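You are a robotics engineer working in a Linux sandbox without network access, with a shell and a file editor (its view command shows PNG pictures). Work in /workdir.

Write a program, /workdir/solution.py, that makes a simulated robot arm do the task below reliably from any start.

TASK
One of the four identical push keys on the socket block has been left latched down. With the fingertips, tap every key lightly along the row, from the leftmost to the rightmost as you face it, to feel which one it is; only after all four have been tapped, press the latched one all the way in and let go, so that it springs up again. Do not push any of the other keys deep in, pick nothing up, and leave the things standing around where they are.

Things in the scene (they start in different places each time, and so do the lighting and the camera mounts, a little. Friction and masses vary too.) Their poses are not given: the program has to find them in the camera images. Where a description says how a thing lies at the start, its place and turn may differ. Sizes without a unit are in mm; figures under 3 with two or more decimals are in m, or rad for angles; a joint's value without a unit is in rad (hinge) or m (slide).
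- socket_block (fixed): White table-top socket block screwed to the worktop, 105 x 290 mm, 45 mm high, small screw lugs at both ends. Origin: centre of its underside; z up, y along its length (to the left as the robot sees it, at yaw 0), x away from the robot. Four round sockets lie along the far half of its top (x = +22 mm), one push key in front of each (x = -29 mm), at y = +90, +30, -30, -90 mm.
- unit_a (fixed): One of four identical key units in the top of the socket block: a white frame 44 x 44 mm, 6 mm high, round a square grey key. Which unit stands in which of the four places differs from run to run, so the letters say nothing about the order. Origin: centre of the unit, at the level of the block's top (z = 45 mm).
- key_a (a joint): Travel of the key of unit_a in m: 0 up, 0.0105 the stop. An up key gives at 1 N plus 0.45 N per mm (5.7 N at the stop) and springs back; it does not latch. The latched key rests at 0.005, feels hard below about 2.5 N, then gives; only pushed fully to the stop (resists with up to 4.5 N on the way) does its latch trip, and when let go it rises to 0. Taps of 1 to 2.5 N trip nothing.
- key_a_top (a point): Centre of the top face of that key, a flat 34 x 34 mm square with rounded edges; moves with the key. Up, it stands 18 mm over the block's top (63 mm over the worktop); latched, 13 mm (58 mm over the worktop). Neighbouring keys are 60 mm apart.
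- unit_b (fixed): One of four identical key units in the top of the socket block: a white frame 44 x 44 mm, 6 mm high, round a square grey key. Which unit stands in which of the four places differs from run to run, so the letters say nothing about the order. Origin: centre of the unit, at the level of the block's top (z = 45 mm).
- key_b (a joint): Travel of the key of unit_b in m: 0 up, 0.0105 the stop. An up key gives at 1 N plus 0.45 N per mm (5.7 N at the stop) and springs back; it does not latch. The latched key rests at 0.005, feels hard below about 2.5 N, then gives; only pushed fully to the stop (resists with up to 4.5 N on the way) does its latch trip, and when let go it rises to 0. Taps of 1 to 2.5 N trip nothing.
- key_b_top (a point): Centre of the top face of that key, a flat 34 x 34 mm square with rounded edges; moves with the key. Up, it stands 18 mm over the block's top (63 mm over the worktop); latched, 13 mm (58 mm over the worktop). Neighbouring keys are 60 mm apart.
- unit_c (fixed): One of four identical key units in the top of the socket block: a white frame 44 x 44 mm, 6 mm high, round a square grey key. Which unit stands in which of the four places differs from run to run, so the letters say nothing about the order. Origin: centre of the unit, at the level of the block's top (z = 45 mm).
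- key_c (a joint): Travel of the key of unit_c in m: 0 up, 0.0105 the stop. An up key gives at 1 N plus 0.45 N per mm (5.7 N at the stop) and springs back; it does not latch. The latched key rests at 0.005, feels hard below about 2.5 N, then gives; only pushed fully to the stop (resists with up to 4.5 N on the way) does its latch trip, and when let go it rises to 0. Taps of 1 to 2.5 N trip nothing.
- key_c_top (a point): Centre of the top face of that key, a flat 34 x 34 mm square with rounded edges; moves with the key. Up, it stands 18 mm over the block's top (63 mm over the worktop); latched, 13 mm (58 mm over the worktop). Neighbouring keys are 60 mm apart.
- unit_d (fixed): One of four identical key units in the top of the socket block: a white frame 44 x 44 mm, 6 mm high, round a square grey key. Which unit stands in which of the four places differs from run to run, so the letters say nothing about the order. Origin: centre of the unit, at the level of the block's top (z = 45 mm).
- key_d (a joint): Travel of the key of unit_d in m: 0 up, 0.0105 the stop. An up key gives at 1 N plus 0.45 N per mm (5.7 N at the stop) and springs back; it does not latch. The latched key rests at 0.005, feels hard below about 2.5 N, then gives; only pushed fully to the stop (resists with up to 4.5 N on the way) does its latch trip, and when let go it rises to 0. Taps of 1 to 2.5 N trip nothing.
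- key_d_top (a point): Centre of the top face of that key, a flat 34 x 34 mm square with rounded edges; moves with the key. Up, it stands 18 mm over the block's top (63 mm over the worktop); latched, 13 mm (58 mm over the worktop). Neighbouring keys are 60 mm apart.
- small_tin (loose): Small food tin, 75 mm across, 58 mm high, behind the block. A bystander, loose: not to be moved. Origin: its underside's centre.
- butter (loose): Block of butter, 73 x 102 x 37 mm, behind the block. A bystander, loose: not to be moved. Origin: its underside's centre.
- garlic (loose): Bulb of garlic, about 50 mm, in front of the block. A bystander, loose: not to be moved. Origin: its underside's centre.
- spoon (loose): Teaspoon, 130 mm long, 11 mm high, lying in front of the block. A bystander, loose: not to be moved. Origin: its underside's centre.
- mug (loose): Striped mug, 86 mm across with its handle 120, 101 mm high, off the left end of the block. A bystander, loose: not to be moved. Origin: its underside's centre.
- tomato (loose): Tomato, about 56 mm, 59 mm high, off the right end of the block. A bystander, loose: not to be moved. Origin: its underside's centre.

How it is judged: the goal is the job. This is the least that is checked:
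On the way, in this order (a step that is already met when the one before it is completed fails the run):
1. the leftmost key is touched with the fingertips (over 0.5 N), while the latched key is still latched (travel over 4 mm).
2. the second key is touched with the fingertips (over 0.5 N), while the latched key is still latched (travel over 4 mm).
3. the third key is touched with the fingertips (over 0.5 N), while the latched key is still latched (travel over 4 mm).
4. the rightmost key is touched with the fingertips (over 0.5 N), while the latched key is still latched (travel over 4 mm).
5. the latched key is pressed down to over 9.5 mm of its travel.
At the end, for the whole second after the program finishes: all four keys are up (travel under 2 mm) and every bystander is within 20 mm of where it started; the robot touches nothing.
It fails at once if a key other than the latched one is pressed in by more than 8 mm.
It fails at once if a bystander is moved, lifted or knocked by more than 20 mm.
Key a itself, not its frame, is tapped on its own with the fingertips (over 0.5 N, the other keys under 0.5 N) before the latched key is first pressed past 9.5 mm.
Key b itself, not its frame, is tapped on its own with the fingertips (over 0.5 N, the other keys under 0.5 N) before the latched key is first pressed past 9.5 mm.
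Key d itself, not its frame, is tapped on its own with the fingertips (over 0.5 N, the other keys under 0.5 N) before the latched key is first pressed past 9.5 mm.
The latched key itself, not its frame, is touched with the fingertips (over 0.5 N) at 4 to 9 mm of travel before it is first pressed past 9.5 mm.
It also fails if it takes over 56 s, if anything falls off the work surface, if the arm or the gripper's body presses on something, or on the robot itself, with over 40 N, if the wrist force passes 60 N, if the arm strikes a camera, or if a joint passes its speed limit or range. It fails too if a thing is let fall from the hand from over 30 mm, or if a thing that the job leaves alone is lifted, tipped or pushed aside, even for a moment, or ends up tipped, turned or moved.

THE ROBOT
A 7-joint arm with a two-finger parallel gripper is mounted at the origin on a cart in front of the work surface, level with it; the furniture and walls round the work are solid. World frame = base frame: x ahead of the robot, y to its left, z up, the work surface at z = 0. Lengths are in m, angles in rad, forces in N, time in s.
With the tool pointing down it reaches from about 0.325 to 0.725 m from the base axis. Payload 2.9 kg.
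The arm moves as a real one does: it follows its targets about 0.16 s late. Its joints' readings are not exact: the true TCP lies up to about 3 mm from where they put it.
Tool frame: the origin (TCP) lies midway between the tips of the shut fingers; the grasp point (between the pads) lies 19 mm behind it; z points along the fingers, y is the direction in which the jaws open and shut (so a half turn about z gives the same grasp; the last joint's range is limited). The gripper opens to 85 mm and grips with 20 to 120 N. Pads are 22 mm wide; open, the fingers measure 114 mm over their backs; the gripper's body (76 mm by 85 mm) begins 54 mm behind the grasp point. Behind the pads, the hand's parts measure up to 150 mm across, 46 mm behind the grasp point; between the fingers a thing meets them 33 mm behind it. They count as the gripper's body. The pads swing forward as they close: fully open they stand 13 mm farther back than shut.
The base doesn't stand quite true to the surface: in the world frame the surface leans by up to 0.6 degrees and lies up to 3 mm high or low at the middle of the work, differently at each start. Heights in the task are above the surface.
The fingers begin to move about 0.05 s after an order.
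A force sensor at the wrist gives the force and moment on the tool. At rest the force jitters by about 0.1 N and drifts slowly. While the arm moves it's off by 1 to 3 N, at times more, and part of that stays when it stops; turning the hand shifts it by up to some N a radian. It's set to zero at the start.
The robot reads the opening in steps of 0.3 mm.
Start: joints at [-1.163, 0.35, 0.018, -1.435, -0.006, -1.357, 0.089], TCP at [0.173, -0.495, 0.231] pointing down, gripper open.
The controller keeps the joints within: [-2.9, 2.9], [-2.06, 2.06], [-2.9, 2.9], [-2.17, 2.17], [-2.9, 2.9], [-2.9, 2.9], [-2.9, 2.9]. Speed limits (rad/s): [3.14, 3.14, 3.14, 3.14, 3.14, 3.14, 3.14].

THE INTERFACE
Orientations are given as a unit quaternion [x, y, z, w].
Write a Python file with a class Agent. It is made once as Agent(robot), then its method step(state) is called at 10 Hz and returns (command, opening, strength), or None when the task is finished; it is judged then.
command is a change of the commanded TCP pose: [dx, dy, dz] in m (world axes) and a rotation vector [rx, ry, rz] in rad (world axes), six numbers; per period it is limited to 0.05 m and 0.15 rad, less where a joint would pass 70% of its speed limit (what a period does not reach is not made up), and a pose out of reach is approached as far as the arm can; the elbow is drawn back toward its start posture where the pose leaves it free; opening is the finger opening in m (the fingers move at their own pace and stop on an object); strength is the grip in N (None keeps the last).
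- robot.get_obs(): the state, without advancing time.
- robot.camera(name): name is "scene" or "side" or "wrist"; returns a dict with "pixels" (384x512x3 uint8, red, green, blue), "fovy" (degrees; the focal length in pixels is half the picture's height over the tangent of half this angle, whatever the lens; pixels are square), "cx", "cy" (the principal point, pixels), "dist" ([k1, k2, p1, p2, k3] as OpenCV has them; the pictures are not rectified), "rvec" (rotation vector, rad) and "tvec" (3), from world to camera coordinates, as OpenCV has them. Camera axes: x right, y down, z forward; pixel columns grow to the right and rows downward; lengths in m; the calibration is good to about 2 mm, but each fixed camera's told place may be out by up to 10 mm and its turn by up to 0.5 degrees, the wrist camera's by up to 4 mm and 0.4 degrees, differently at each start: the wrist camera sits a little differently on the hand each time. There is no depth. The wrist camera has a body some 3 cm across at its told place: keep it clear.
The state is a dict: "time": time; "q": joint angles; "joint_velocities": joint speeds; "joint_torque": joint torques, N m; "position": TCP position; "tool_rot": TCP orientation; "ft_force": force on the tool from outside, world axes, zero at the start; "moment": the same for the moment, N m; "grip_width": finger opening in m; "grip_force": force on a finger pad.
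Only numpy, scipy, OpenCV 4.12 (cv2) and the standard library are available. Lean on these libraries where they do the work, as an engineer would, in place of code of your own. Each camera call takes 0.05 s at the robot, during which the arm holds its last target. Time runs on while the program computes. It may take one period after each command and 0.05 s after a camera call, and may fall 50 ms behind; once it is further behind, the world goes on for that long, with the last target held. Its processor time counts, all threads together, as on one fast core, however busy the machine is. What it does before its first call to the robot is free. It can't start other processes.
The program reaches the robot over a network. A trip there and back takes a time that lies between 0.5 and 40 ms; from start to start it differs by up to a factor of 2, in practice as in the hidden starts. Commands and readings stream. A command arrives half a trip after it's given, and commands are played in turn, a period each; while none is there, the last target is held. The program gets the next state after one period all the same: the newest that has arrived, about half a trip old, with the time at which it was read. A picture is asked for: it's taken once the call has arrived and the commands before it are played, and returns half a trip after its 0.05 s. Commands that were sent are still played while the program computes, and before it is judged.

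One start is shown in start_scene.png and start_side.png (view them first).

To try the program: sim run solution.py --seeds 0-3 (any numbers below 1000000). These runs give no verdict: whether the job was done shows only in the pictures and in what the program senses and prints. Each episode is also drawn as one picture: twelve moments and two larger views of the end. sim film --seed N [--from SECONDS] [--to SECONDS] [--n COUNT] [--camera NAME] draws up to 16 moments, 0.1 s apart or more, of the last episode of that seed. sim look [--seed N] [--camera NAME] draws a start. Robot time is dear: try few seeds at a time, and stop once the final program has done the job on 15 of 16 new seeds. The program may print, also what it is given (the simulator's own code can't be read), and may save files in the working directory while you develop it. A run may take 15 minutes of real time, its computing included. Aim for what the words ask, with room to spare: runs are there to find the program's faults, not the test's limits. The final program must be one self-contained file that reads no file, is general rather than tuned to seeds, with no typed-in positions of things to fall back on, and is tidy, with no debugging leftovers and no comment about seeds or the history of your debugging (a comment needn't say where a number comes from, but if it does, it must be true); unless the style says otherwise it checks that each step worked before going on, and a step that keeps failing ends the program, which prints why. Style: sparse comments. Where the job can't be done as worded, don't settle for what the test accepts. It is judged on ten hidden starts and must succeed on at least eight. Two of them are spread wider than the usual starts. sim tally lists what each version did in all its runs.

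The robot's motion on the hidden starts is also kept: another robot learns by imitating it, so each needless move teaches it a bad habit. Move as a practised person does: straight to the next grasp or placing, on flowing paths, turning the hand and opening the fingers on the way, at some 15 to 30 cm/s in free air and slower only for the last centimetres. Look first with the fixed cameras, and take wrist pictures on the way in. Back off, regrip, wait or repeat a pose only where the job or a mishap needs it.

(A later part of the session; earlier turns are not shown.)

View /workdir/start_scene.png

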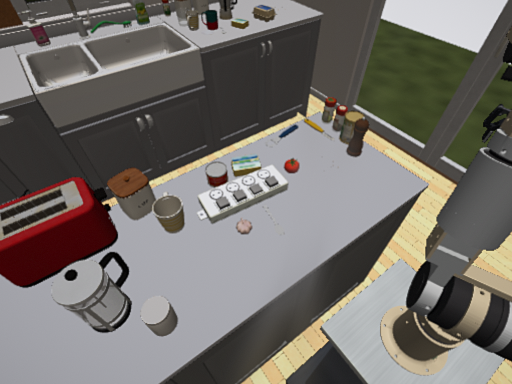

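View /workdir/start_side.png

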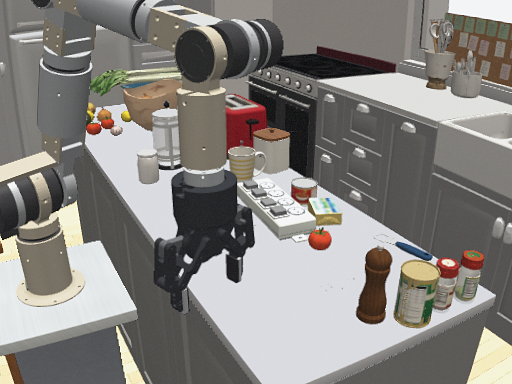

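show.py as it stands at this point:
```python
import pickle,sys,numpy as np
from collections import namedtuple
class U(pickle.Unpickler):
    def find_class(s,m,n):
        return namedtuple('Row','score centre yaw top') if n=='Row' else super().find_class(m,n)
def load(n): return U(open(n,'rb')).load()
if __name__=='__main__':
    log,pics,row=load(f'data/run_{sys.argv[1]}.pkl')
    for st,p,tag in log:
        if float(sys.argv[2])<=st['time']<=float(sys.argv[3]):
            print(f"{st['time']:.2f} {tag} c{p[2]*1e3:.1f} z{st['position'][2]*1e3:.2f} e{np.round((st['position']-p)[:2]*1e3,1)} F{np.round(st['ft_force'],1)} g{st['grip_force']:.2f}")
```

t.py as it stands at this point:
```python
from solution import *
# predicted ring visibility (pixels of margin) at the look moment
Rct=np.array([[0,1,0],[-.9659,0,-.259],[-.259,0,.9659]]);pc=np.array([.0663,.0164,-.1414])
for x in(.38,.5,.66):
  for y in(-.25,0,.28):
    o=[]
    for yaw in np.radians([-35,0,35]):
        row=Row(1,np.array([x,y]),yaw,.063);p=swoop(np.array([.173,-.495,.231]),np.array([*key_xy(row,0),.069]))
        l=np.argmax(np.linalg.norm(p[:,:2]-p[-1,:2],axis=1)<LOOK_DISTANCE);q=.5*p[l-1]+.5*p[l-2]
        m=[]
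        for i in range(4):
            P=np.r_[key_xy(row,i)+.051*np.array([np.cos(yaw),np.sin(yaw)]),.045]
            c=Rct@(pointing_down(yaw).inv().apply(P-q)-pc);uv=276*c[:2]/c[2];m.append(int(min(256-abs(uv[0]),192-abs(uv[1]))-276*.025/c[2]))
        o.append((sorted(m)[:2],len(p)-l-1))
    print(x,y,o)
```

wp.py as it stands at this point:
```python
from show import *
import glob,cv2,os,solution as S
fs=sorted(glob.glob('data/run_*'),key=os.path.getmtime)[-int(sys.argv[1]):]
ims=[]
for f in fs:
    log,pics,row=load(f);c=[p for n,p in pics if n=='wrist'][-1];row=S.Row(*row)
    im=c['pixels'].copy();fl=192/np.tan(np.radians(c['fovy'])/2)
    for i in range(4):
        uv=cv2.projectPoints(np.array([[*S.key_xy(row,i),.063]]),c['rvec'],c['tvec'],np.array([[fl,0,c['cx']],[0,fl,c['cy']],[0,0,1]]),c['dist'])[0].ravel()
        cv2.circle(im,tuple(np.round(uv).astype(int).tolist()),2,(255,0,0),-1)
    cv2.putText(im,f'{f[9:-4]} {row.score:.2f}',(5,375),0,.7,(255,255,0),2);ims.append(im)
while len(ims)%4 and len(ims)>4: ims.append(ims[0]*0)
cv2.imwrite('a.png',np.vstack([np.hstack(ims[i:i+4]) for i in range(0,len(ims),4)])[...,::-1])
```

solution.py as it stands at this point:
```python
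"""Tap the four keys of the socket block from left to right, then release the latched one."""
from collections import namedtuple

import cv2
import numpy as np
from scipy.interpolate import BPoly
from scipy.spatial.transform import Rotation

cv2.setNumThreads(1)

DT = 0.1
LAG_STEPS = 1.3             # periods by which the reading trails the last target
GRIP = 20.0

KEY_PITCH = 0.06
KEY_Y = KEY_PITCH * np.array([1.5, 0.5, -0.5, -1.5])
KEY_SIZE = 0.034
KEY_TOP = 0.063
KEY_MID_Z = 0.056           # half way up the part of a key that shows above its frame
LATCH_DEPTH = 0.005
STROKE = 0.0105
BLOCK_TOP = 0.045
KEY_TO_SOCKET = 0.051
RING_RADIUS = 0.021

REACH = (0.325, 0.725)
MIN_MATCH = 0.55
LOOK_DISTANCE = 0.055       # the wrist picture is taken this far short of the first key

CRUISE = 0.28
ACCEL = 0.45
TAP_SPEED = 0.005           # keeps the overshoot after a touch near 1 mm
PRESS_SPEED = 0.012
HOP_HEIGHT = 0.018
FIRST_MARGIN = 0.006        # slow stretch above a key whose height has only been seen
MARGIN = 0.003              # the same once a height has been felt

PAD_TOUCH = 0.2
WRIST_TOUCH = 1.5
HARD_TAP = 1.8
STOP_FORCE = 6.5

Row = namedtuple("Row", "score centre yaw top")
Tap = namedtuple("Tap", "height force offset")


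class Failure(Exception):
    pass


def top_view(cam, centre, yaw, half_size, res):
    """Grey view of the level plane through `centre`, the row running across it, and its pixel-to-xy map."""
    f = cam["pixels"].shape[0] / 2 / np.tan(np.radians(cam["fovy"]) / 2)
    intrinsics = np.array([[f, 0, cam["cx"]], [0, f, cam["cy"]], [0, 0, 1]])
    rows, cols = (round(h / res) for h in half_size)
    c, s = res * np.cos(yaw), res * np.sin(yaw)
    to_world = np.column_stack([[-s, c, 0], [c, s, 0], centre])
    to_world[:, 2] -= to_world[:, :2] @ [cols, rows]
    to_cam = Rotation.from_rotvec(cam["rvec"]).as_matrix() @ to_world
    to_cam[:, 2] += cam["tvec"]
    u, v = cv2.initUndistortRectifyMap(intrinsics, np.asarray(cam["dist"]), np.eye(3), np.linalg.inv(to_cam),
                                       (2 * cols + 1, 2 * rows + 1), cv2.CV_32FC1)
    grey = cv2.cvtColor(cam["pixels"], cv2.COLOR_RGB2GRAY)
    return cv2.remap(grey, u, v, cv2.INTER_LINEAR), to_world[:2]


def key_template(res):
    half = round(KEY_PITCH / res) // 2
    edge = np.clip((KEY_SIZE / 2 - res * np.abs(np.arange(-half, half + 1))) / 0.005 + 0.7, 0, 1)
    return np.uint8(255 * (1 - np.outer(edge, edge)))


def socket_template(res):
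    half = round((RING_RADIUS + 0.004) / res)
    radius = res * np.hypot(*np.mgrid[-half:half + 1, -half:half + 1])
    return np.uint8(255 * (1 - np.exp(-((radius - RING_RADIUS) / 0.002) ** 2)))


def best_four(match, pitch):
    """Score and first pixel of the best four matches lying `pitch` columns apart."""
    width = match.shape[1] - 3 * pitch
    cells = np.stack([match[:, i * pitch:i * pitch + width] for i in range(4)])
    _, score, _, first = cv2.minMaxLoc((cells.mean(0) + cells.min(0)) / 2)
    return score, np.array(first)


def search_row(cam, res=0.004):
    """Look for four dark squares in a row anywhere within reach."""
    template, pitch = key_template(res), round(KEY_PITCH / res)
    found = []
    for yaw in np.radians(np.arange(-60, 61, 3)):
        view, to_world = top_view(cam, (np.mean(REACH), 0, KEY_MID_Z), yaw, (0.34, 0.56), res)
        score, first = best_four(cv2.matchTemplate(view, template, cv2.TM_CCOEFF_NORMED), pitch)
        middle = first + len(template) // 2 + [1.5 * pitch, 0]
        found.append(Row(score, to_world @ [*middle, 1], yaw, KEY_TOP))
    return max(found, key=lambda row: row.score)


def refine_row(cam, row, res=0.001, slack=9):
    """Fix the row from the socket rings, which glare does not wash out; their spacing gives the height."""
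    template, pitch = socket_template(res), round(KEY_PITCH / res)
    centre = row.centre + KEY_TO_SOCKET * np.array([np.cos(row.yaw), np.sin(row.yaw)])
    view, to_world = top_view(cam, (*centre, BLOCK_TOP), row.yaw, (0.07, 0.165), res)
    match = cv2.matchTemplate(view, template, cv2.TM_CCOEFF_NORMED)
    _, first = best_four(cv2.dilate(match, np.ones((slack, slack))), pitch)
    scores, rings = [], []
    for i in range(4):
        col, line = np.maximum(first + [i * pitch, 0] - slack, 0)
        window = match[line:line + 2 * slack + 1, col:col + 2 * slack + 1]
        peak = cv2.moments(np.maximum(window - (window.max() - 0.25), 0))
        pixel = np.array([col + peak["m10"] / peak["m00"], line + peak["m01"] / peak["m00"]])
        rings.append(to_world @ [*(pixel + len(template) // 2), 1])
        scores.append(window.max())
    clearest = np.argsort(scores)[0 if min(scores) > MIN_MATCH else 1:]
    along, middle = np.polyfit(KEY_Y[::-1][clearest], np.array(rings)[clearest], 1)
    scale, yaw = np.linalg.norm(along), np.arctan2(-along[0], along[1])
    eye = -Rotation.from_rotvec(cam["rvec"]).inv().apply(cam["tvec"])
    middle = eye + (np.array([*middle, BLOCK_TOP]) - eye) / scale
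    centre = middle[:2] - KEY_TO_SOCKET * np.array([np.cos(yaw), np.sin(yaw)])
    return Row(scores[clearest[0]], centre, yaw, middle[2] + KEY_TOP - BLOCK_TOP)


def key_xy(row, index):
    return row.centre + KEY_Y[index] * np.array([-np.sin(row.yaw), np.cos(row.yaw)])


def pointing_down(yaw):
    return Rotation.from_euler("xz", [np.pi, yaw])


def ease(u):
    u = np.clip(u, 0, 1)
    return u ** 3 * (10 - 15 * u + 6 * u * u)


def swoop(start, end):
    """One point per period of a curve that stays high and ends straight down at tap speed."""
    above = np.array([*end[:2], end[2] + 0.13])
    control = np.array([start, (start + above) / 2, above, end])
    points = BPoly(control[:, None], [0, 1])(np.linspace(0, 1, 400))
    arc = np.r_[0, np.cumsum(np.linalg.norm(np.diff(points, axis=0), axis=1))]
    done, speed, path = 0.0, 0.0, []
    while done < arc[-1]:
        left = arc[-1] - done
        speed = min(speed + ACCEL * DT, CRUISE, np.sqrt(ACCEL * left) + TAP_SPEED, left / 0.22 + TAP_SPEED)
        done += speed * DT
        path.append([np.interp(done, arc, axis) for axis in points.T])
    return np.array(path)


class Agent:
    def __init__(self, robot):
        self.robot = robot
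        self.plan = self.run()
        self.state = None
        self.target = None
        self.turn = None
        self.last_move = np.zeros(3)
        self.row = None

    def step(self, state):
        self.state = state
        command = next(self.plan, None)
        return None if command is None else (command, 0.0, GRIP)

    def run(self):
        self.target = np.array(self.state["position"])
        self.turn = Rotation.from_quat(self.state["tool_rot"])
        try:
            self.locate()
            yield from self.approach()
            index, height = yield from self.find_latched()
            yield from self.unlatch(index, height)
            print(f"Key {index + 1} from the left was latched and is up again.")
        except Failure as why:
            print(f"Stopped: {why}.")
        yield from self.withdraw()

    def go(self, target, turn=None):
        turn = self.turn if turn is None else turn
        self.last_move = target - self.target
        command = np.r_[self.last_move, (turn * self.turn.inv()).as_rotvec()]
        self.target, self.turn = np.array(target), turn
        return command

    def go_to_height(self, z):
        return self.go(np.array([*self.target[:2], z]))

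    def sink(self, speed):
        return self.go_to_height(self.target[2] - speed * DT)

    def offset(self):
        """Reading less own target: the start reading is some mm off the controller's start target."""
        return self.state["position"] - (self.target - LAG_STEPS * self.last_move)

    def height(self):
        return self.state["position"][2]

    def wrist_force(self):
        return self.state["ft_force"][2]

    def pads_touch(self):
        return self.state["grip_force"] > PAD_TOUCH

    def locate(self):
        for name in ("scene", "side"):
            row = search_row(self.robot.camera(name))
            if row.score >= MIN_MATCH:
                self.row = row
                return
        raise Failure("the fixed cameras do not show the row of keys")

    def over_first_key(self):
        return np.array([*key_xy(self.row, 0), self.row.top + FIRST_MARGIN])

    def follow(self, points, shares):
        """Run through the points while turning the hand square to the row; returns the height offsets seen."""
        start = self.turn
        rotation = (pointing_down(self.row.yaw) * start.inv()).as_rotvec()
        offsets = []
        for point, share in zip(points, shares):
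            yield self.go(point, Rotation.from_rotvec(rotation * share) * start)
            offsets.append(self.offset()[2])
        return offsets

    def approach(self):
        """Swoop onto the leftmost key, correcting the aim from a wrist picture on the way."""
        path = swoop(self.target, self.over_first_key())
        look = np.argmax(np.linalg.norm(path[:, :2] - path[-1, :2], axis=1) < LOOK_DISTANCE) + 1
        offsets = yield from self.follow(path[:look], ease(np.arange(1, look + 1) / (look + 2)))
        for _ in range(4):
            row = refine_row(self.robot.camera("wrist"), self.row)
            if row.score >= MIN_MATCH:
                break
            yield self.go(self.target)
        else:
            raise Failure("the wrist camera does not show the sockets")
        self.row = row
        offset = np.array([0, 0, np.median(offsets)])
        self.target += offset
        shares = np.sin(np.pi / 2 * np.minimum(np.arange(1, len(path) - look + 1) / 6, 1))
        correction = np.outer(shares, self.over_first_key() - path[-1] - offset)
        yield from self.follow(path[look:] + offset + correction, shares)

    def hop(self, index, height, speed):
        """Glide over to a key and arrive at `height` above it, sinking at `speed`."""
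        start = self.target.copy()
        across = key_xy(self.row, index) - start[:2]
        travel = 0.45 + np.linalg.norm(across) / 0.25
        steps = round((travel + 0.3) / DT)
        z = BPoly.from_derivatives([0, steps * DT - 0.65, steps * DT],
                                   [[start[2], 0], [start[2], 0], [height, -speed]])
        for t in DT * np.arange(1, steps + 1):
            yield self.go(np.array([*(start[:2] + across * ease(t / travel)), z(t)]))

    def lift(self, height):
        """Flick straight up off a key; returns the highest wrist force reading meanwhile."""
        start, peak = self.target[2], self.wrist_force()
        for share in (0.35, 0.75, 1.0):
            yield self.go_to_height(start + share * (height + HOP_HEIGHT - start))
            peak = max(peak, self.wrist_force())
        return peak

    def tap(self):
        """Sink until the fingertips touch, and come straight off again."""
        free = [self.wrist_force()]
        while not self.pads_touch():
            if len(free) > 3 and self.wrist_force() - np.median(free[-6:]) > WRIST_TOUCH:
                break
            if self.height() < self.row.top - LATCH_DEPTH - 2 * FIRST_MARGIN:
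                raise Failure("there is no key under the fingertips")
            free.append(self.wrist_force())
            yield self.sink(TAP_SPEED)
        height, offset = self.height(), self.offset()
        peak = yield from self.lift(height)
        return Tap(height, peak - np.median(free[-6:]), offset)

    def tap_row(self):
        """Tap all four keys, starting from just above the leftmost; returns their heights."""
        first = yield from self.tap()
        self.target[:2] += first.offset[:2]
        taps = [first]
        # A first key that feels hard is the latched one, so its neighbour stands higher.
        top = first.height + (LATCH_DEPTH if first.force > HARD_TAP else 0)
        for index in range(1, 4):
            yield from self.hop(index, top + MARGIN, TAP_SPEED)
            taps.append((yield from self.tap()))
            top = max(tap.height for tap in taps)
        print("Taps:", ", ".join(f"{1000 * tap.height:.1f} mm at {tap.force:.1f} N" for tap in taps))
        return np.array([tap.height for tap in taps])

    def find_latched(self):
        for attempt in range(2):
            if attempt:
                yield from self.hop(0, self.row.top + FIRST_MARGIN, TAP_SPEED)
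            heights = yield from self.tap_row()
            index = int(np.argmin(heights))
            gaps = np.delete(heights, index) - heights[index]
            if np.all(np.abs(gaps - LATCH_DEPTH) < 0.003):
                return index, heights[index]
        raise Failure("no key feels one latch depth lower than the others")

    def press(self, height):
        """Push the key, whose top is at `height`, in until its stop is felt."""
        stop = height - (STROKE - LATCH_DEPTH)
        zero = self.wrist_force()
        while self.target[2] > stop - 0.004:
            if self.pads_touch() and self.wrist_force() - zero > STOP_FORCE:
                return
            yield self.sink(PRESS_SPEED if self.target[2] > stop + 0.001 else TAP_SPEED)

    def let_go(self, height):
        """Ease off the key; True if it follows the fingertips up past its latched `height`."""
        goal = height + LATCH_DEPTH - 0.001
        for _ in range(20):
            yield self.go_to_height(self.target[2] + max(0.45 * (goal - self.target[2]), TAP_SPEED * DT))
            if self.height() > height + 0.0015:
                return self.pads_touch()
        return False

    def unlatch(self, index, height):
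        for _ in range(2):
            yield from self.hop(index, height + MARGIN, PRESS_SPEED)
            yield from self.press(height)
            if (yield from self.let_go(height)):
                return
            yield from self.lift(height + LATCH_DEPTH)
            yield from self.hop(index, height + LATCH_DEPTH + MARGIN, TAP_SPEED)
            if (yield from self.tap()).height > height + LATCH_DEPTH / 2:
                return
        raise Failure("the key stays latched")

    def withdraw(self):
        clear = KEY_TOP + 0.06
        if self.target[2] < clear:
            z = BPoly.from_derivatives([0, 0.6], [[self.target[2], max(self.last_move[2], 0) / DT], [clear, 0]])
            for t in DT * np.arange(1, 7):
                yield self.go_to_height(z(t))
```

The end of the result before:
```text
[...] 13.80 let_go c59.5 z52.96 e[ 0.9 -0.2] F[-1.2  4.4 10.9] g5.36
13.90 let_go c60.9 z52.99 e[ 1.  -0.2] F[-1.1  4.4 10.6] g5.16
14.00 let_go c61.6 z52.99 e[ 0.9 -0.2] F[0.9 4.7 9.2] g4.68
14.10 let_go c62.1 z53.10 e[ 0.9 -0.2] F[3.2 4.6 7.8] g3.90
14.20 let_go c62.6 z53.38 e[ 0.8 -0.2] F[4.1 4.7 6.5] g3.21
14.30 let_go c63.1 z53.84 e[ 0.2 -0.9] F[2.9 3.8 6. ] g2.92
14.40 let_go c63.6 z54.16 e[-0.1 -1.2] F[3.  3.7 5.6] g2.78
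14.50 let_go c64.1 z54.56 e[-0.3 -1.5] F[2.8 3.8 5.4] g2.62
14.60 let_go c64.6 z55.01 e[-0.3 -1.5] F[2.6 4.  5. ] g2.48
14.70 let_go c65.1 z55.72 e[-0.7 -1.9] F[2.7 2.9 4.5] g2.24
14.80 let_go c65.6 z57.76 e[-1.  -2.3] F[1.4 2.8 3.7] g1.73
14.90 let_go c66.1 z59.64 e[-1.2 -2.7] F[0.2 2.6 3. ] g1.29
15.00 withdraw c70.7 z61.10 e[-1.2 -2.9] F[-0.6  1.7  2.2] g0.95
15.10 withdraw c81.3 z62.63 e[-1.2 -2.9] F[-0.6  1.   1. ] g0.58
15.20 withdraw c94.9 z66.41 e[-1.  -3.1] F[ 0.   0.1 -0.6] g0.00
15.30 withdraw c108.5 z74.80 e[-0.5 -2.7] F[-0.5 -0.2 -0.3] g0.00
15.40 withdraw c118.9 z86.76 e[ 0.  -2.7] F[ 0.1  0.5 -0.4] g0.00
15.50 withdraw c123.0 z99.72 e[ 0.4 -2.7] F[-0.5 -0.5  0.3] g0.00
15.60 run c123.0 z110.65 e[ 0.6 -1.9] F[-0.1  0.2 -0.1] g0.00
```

```bash
cd /workdir; python3 show.py 499_168 3.6 7.8; echo; python3 show.py 486_-15 2.8 5.2; python3 wp.py 3
```

View /workdir/a.png

```text
3.60 follow c75.4 z105.62 e[-13.  -17.4] F[-0.4  0.4 -0.2] g0.00
3.70 follow c70.1 z92.85 e[ -9.9 -10.4] F[ 0.4  0.5 -0.2] g0.00
3.80 follow c67.4 z81.60 e[-6.9 -6.8] F[ 0.2 -0.5 -0.6] g0.00
3.90 follow c65.9 z73.73 e[-4.8 -5.3] F[ 0.1  0.2 -0.9] g0.00
4.00 follow c65.2 z69.06 e[-3.2 -5.1] F[ 0.5 -0.3 -0.1] g0.00
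4.10 tap c64.7 z66.18 e[-3.  -4.5] F[-0.1 -0.3  0.1] g0.00
4.20 tap c64.2 z64.62 e[-3.  -4.1] F[-0.1 -0.4  0. ] g0.00
4.30 tap c63.7 z63.68 e[-3.  -3.8] F[-0.3 -0.4  0.1] g0.00
4.40 tap c63.2 z62.96 e[-3.1 -3.7] F[ 0.2 -0.3  0.2] g0.00
4.50 tap c62.7 z62.41 e[-3.2 -3.5] F[ 0.1 -0.2  0.1] g0.00
4.60 tap c62.2 z61.83 e[-3.3 -3.4] F[ 0.1 -0.4  0.2] g0.00
4.70 tap c61.7 z61.32 e[-3.3 -3.4] F[ 0.1 -0.4  0.3] g0.00
4.80 tap c61.2 z60.78 e[-3.3 -3.4] F[ 0.1 -0.4 -0.1] g0.00
4.90 tap c60.7 z60.30 e[-3.3 -3.3] F[ 0.1 -0.2 -0. ] g0.00
5.00 tap c60.2 z59.77 e[-3.3 -3.3] F[-0.1 -0.2  0.1] g0.00
5.10 tap c59.7 z59.30 e[-3.3 -3.3] F[0.2 0.1 0.1] g0.00
5.20 tap c59.2 z58.80 e[-3.4 -3. ] F[ 0.1 -0.2  0.2] g0.00
5.30 tap c58.7 z58.26 e[-3.8 -2. ] F[ 0.3 -0.5 -0.2] g0.00
5.40 tap c58.2 z57.70 e[-4.6  0. ] F[ 0.1  0.5 -0.5] g0.00
5.50 lift c64.2 z57.33 e[-4.2 -1. ] F[-0.4  0.3  1. ] g0.65
5.60 lift c71.0 z57.54 e[-3.8 -1.3] F[ 0.4 -0.4 -0.5] g0.00
5.70 lift c75.3 z58.99 e[-3.1 -2.8] F[ 0.5 -0.8 -0.2] g0.00
5.80 hop c75.3 z62.03 e[ 0.3 -1. ] F[-0.2 -0.7 -0.1] g0.00
5.90 hop c75.3 z67.63 e[1.3 6.6] F[-0.1 -0.1  0.5] g0.00
6.00 hop c75.3 z70.93 e[ 2.4 19. ] F[-0.2 -0.1 -0.2] g0.00
6.10 hop c75.1 z74.30 e[ 4.8 31.2] F[0.5 0.8 0.4] g0.00
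6.20 hop c73.4 z74.76 e[ 4.1 33.8] F[-0.4 -0.1 -0.1] g0.00
6.30 hop c70.7 z74.24 e[ 3.6 25.6] F[-0.7 -0.2 -0.3] g0.00
6.40 hop c67.4 z72.92 e[ 2.8 12.7] F[-0.2 -0.3 -0.4] g0.00
6.50 hop c64.2 z70.59 e[2.7 1.6] F[ 0.7 -0.8 -0.3] g0.00
6.60 hop c61.6 z68.29 e[ 3.  -6.5] F[ 0.2 -0.8 -0.3] g0.00
6.70 hop c60.3 z66.89 e[ 2.7 -6.2] F[ 0.1 -0.8  0.6] g0.00
6.80 tap c59.8 z65.04 e[ 1.7 -1.6] F[-0.  -0.7 -0.1] g0.00
6.90 tap c59.3 z62.25 e[-0.2  2.3] F[-0.5  1.2 -0.6] g0.00
7.00 lift c66.0 z60.43 e[0.3 0.8] F[-0.3  1.1  1.2] g0.70
7.10 lift c73.7 z59.84 e[0.3 0.7] F[-1.3  2.4  4.4] g2.18
7.20 lift c78.4 z59.93 e[-0.5 -0.7] F[0.  1.9 1.4] g0.79
7.30 hop c78.4 z63.20 e[-1.6 -2.5] F[-0.3 -0.7 -0.3] g0.00
7.40 hop c78.4 z69.40 e[0.6 4.8] F[ 0.4 -1.1  0.4] g0.00
7.50 hop c78.4 z73.20 e[ 3.  17.8] F[ 0.4 -0.2 -0.1] g0.00
7.60 hop c78.2 z76.65 e[ 6.5 31. ] F[1.  0.9 0.1] g0.00
7.70 hop c76.5 z77.69 e[ 6.7 33.6] F[ 0.1 -0.4 -0.1] g0.00
7.80 hop c73.8 z77.27 e[ 5.7 25.9] F[ 0.2 -0.2  0.5] g0.00

2.80 follow c103.4 z138.91 e[-20.7 -29. ] F[ 0.  -1.4  1. ] g0.00
2.90 follow c90.1 z125.65 e[-16.4 -23.5] F[0.6 0.4 1.5] g0.00
3.00 follow c79.1 z111.64 e[-12.2 -16. ] F[0.4 0.7 0.3] g0.00
3.10 follow c73.1 z98.14 e[-7.9 -8.2] F[0.  0.1 0.6] g0.00
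3.20 follow c69.9 z86.21 e[-4.4 -2.2] F[1.3 0.3 0.4] g0.00
3.30 follow c68.2 z77.78 e[-2.4 -1.2] F[0.8 0.3 0.9] g0.00
3.40 follow c67.2 z72.50 e[-1.3 -3.3] F[1.  0.3 0.7] g0.00
3.50 follow c67.2 z69.43 e[-0.9 -6.4] F[ 0.7 -0.6  0.6] g0.00
3.60 tap c66.7 z67.87 e[-0.2 -7.5] F[0.8 0.3 0.7] g0.00
3.70 tap c66.2 z67.06 e[-0.  -7.9] F[ 0.6 -0.4  0.7] g0.00
3.80 tap c65.7 z66.49 e[-0.2 -5.4] F[0.3 0.2 0.8] g0.00
3.90 tap c65.2 z65.94 e[-0.4 -3.7] F[0.2 0.2 0.4] g0.00
4.00 tap c64.7 z65.38 e[-0.5 -2.6] F[ 0.3 -0.1  0.6] g0.00
4.10 lift c71.1 z64.85 e[-0.6 -2. ] F[ 0.3 -0.1  1. ] g0.27
4.20 lift c78.3 z65.07 e[-0.5 -2. ] F[ 0.3 -0.2  0.6] g0.00
4.30 lift c82.9 z66.66 e[-0.7 -1.7] F[ 0.5 -0.4  0.1] g0.00
4.40 hop c82.9 z70.81 e[-0.2  2.9] F[0.2 0.4 0.6] g0.00
4.50 hop c82.9 z76.59 e[ 2.1 10.5] F[0.6 0.  0.8] g0.00
4.60 hop c82.9 z79.65 e[ 5.  23.4] F[0.3 0.2 0.5] g0.00
4.70 hop c82.6 z82.04 e[ 9.1 34.7] F[0.4 0.4 0.6] g0.00
4.80 hop c81.0 z83.66 e[11.3 35.9] F[ 0.6 -0.1  1.7] g0.00
4.90 hop c78.2 z82.94 e[ 8.7 27.1] F[0.9 0.1 0.7] g0.00
5.00 hop c74.9 z81.47 e[ 4.9 13.5] F[0.3 0.3 0.8] g0.00
5.10 hop c71.7 z79.07 e[1.7 0.3] F[ 1.1  0.3 -0.1] g0.00
5.20 hop c69.2 z77.52 e[ 0.6 -5.4] F[ 0.3 -0.4 -0. ] g0.00
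```

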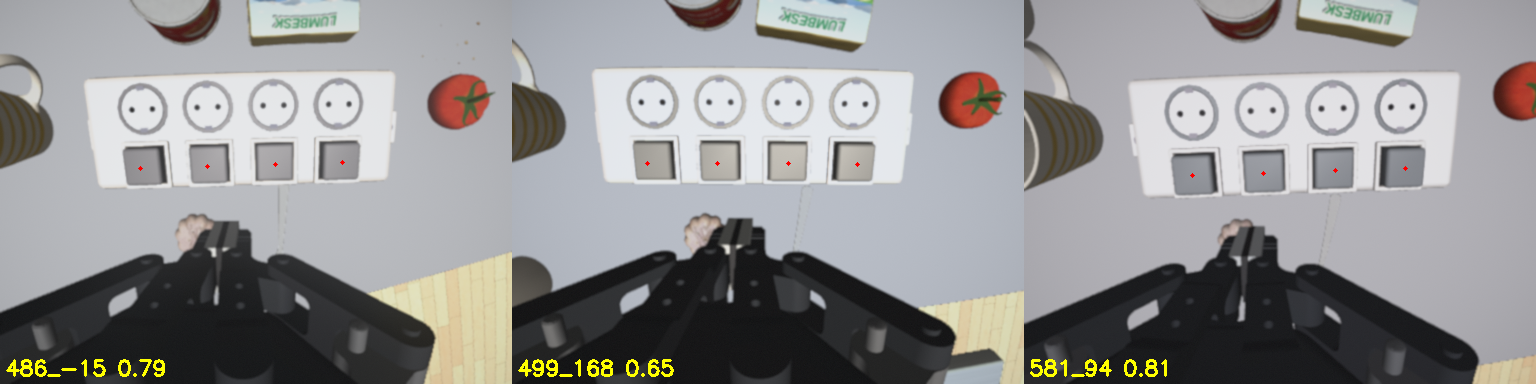

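```bash
cd /workdir; python3 - <<'E'
s=open('solution.py').read()
def rep(a,b):
    global s
    assert s.count(a)==1,a
    s=s.replace(a,b)
rep('''    radius = res * np.hypot(*np.mgrid[-half:half + 1, -half:half + 1])
    return np.uint8(255 * (1 - np.exp(-((radius - RING_RADIUS) / 0.002) ** 2)))
''','''    x, y = res * np.mgrid[-half:half + 1, -half:half + 1]
    ring = np.exp(-((np.hypot(x, y) - RING_RADIUS) / 0.002) ** 2)
    holes = np.exp(-(np.hypot(x, np.abs(y) - HOLE_OFFSET) / 0.0028) ** 4)
    return np.uint8(255 * (1 - np.maximum(0.5 * ring, holes)))
''')
rep('RING_RADIUS = 0.021\n','RING_RADIUS = 0.021\nHOLE_OFFSET = 0.0095\n')
rep('Fix the row from the socket rings, which glare does not wash out; their spacing gives the height.','Fix the row from the sockets, which suffer less from glare than the keys; their spacing gives the height.')
s=s.replace('rings','sockets')
rep('''    return Row(scores[clearest[0]], centre, yaw, middle[2] + KEY_TOP - BLOCK_TOP)''','''    # Seen and nominal height are about equally uncertain, so take their mean.
    return Row(scores[clearest[0]], centre, yaw, KEY_TOP + (middle[2] - BLOCK_TOP) / 2)''')
rep('travel = 0.45 +','travel = 0.6 +')
rep('steps * DT - 0.65','steps * DT - 0.8')
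rep('MARGIN = 0.003              #','MARGIN = 0.0035             #')
rep('''        free = [self.wrist_force()]
''','''        free, before = [self.wrist_force()], np.inf
''')
rep('''            free.append(self.wrist_force())
''','''            free.append(self.wrist_force())
            before = self.height()
''')
rep('''        peak = yield from self.lift(height)
''','''        if before - height < 1.4 * TAP_SPEED * DT:      # a slow touch needs a moment to build up its force
            yield self.sink(TAP_SPEED / 2)
        peak = yield from self.lift(height)
''')
rep('self.target[:2] += first.offset[:2]','self.target += np.minimum(first.offset, [np.inf, np.inf, 0.001])')
rep('(goal - self.target[2]), TAP_SPEED * DT','(goal - self.target[2]), PRESS_SPEED * DT')
rep('Sink until the fingertips touch, and come straight off again.','Sink until the fingertips touch, then come off again.')
open('solution.py','w').write(s)
E
cat > t.py <<'E'
from solution import *
from show import load
import pickle,time,glob
def pr(r,t=0): print(round(float(r.score),2),(r.centre*1e3).round(1),round(np.degrees(r.yaw),1),round(r.top*1e3,1))
for f in glob.glob('data/run_*'):
    log,pics,row=load(f);print(f,row);r=search_row(pics[0][1]);pr(r);pr(refine_row(pics[1][1],r))
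    pr(refine_row(pics[1][1],Row(0,r.centre+[-.1,-.02],r.yaw+.05,0)))
E
python3 t.py
cat > sumry.py <<'E'
from show import *
import glob,os
for f in sorted(glob.glob('data/run_*'),key=os.path.getmtime)[-int(sys.argv[1]):]:
    log,pics,row=load(f);z=np.array([l[0]['position'] for l in log])*1e3;g=np.array([l[0]['grip_force'] for l in log])
    on=np.r_[0,g>.2,0].astype(int);a=np.flatnonzero(np.diff(on)==1);b=np.flatnonzero(np.diff(on)==-1)
    print(f[9:-4].ljust(9),f'sc{row[0]:.2f} yaw{np.degrees(row[2]):4.0f} top{row[3]*1e3:.1f} pics{len(pics)}',' | '.join(f'{j-i}x {2*g[i:j].max():.1f}N d{z[i,2]-z[i:j,2].min():.1f} v{10*(z[i-2,2]-z[i-1,2]):.0f} s{np.linalg.norm(z[j-1,:2]-z[i,:2]):.0f}' for i,j in zip(a,b)),f'follow{z[b[-1]-1,2]-z[a[-1]:b[-1],2].min():.1f}')
E
cat solution.py tail.py > dev.py; sim run dev.py --seeds 4-7 | grep -v -e log -e drawn; python3 sumry.py 4
```

```text
data/run_581_94.pkl (np.float32(0.80641645), array([0.58081028, 0.09388528]), np.float64(-0.08616721083699758), np.float64(0.06477818326129707))
0.74 [591.8  99.6] -6.0 63.0
0.93 [580.8  93.9] -4.9 64.0
0.2 [525.5  67.2] -3.5 65.3
data/run_499_168.pkl (np.float32(0.6509967), array([0.4989631 , 0.16841823]), np.float64(-0.1454884384794682), np.float64(0.05915161227307407))
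0.75 [498.6 169.7] -6.0 63.0
0.88 [499.  168.4] -8.3 61.2
0.13 [434.4 108.2] -3.4 65.5
data/run_486_-15.pkl (np.float32(0.7945116), array([ 0.48606154, -0.01465152]), np.float64(-0.2606269741070233), np.float64(0.06120872740403625))
0.78 [483.5 -15.8] -15.0 63.0
0.93 [486.  -14.6] -15.0 62.2
0.2 [424.1 -32. ] -12.3 63.2
seed 4: ran (17.4 s)
  peaks (forces smoothed over 0.04 s; joint_speed as a share of its limit): {'wrist_N': 10.45, 'joint_speed': 0.16}
  printed:
    Taps: 64.8 mm at 1.1 N, 65.0 mm at 1.3 N, 60.4 mm at 2.5 N, 65.3 mm at 1.2 N
    Key 3 from the left was latched and is up again.
seed 5: ran (19.0 s)
  peaks (forces smoothed over 0.04 s; joint_speed as a share of its limit): {'wrist_N': 9.37, 'joint_speed': 0.16}
  printed:
    Taps: 57.3 mm at 2.5 N, 61.8 mm at 1.3 N, 61.5 mm at 1.3 N, 61.0 mm at 1.0 N
    Key 1 from the left was latched and is up again.
seed 6: ran (18.3 s)
  peaks (forces smoothed over 0.04 s; joint_speed as a share of its limit): {'wrist_N': 8.36, 'joint_speed': 0.16}
  printed:
    Taps: 63.4 mm at 0.9 N, 63.2 mm at 1.6 N, 58.6 mm at 2.6 N, 63.6 mm at 1.0 N
    Key 3 from the left was latched and is up again.
seed 7: ran (18.4 s)
  peaks (forces smoothed over 0.04 s; joint_speed as a share of its limit): {'wrist_N': 7.79, 'joint_speed': 0.16}
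  printed:
    Taps: 63.9 mm at 1.1 N, 63.4 mm at 1.1 N, 63.1 mm at 1.3 N, 57.7 mm at 2.6 N
    Key 4 from the left was latched and is up again.
4 run
486_-15   sc0.93 yaw -15 top62.2 pics2 3x 0.9N d0.4 v5 s0 | 3x 1.1N d0.7 v7 s0 | 4x 2.4N d0.5 v5 s0 | 4x 1.1N d0.5 v5 s1 | 15x 9.5N d5.2 v14 s2 follow9.0
548_121   sc0.92 yaw -10 top63.3 pics2 3x 0.9N d0.4 v5 s0 | 3x 1.1N d0.7 v7 s0 | 4x 1.0N d0.5 v5 s1 | 4x 2.4N d0.5 v5 s0 | 14x 7.9N d5.1 v14 s2 follow9.1
499_168   sc0.88 yaw  -8 top61.2 pics2 3x 2.2N d0.1 v5 s0 | 4x 1.0N d0.6 v6 s1 | 4x 0.9N d0.5 v5 s1 | 4x 1.0N d0.5 v6 s2 | 15x 7.4N d5.4 v18 s4 follow8.2
581_94    sc0.93 yaw  -5 top64.0 pics2 3x 1.0N d0.4 v4 s0 | 4x 1.2N d0.7 v7 s0 | 4x 2.3N d0.4 v5 s0 | 4x 1.0N d0.5 v6 s0 | 14x 7.9N d5.2 v15 s3 follow8.3
```

```bash
cd /workdir; python3 - <<'E'
s=open('solution.py').read()
a=s.index('        height, offset = self.height(), self.offset()');b=s.index('    def tap_row')
s=s[:a]+'''        height, offset, zero = self.height(), self.offset(), np.median(free[-6:])
        peak = self.wrist_force()
        # A slow touch on a soft key needs a moment to build up its force.
        for _ in range(2):
            if peak - zero > HARD_TAP or before - self.height() > 1.3 * TAP_SPEED * DT:
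                break
            before = self.height()
            yield self.sink(TAP_SPEED / 2)
            peak = max(peak, self.wrist_force())
        peak = max(peak, (yield from self.lift(height)))
        return Tap(height, peak - zero, offset)

'''+s[b:]
open('solution.py','w').write(s)
E
cat solution.py tail.py > dev.py; sim run dev.py --seeds 10-15 | grep -v -e log -e drawn -e printed; python3 sumry.py 6; python3 wp.py 6
```

View /workdir/a.png

```text
seed 10: ran (17.8 s)
  peaks (forces smoothed over 0.04 s; joint_speed as a share of its limit): {'wrist_N': 8.21, 'joint_speed': 0.16}
    Taps: 63.0 mm at 1.1 N, 62.9 mm at 1.6 N, 63.1 mm at 1.0 N, 58.2 mm at 2.5 N
    Key 4 from the left was latched and is up again.
seed 11: ran (18.71 s)
  peaks (forces smoothed over 0.04 s; joint_speed as a share of its limit): {'wrist_N': 8.72, 'joint_speed': 0.16}
    Taps: 53.7 mm at 2.3 N, 58.7 mm at 1.3 N, 58.9 mm at 1.0 N, 59.1 mm at 1.2 N
    Key 1 from the left was latched and is up again.
seed 12: ran (19.3 s)
  peaks (forces smoothed over 0.04 s; joint_speed as a share of its limit): {'wrist_N': 9.05, 'joint_speed': 0.16}
    Taps: 61.1 mm at 1.4 N, 56.8 mm at 2.6 N, 61.9 mm at 1.4 N, 62.1 mm at 1.6 N
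    Key 2 from the left was latched and is up again.
seed 13: ran (18.4 s)
  peaks (forces smoothed over 0.04 s; joint_speed as a share of its limit): {'wrist_N': 9.0, 'joint_speed': 0.16}
    Taps: 61.9 mm at 1.1 N, 61.8 mm at 1.8 N, 57.1 mm at 2.2 N, 61.7 mm at 1.5 N
    Key 3 from the left was latched and is up again.
seed 14: ran (19.6 s)
  peaks (forces smoothed over 0.04 s; joint_speed as a share of its limit): {'wrist_N': 8.71, 'joint_speed': 0.15}
    Taps: 56.1 mm at 2.4 N, 61.2 mm at 1.1 N, 61.4 mm at 1.3 N, 61.6 mm at 1.4 N
    Key 1 from the left was latched and is up again.
seed 15: ran (19.2 s)
  peaks (forces smoothed over 0.04 s; joint_speed as a share of its limit): {'wrist_N': 8.56, 'joint_speed': 0.16}
    Taps: 59.2 mm at 1.2 N, 58.7 mm at 1.5 N, 53.8 mm at 2.3 N, 58.3 mm at 1.2 N
    Key 3 from the left was latched and is up again.
6 run
500_-30   sc0.91 yaw -13 top61.6 pics2 4x 1.0N d0.3 v11 s0 | 4x 1.2N d0.7 v6 s0 | 5x 1.1N d0.8 v5 s1 | 3x 2.3N d0.3 v5 s0 | 14x 7.7N d4.8 v13 s1 follow8.8
502_12    sc0.93 yaw  -9 top63.2 pics2 4x 1.1N d0.8 v4 s0 | 5x 1.3N d1.0 v6 s0 | 4x 2.3N d0.3 v5 s0 | 5x 1.2N d0.9 v5 s1 | 15x 8.7N d5.2 v14 s3 follow10.1
500_-31   sc0.87 yaw -17 top59.7 pics2 3x 2.2N d0.2 v5 s0 | 5x 1.2N d0.9 v7 s1 | 5x 1.2N d0.9 v5 s1 | 5x 1.2N d0.9 v5 s1 | 15x 8.1N d5.3 v16 s3 follow9.5
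485_160   sc0.95 yaw -12 top63.6 pics2 4x 1.2N d0.8 v5 s0 | 3x 2.3N d0.3 v5 s0 | 5x 1.2N d0.9 v8 s1 | 5x 1.2N d0.9 v6 s1 | 16x 7.9N d5.3 v16 s3 follow10.5
597_45    sc0.92 yaw  12 top62.3 pics2 3x 2.3N d0.2 v5 s0 | 5x 1.1N d0.8 v5 s1 | 5x 1.2N d0.9 v6 s4 | 5x 1.2N d0.9 v6 s2 | 17x 7.4N d5.2 v13 s9 follow10.4
539_35    sc0.78 yaw -16 top61.2 pics2 4x 1.2N d0.8 v5 s0 | 5x 1.3N d0.9 v5 s1 | 4x 2.2N d0.2 v5 s0 | 5x 1.1N d0.8 v5 s1 | 15x 8.2N d5.3 v16 s3 follow9.1
```

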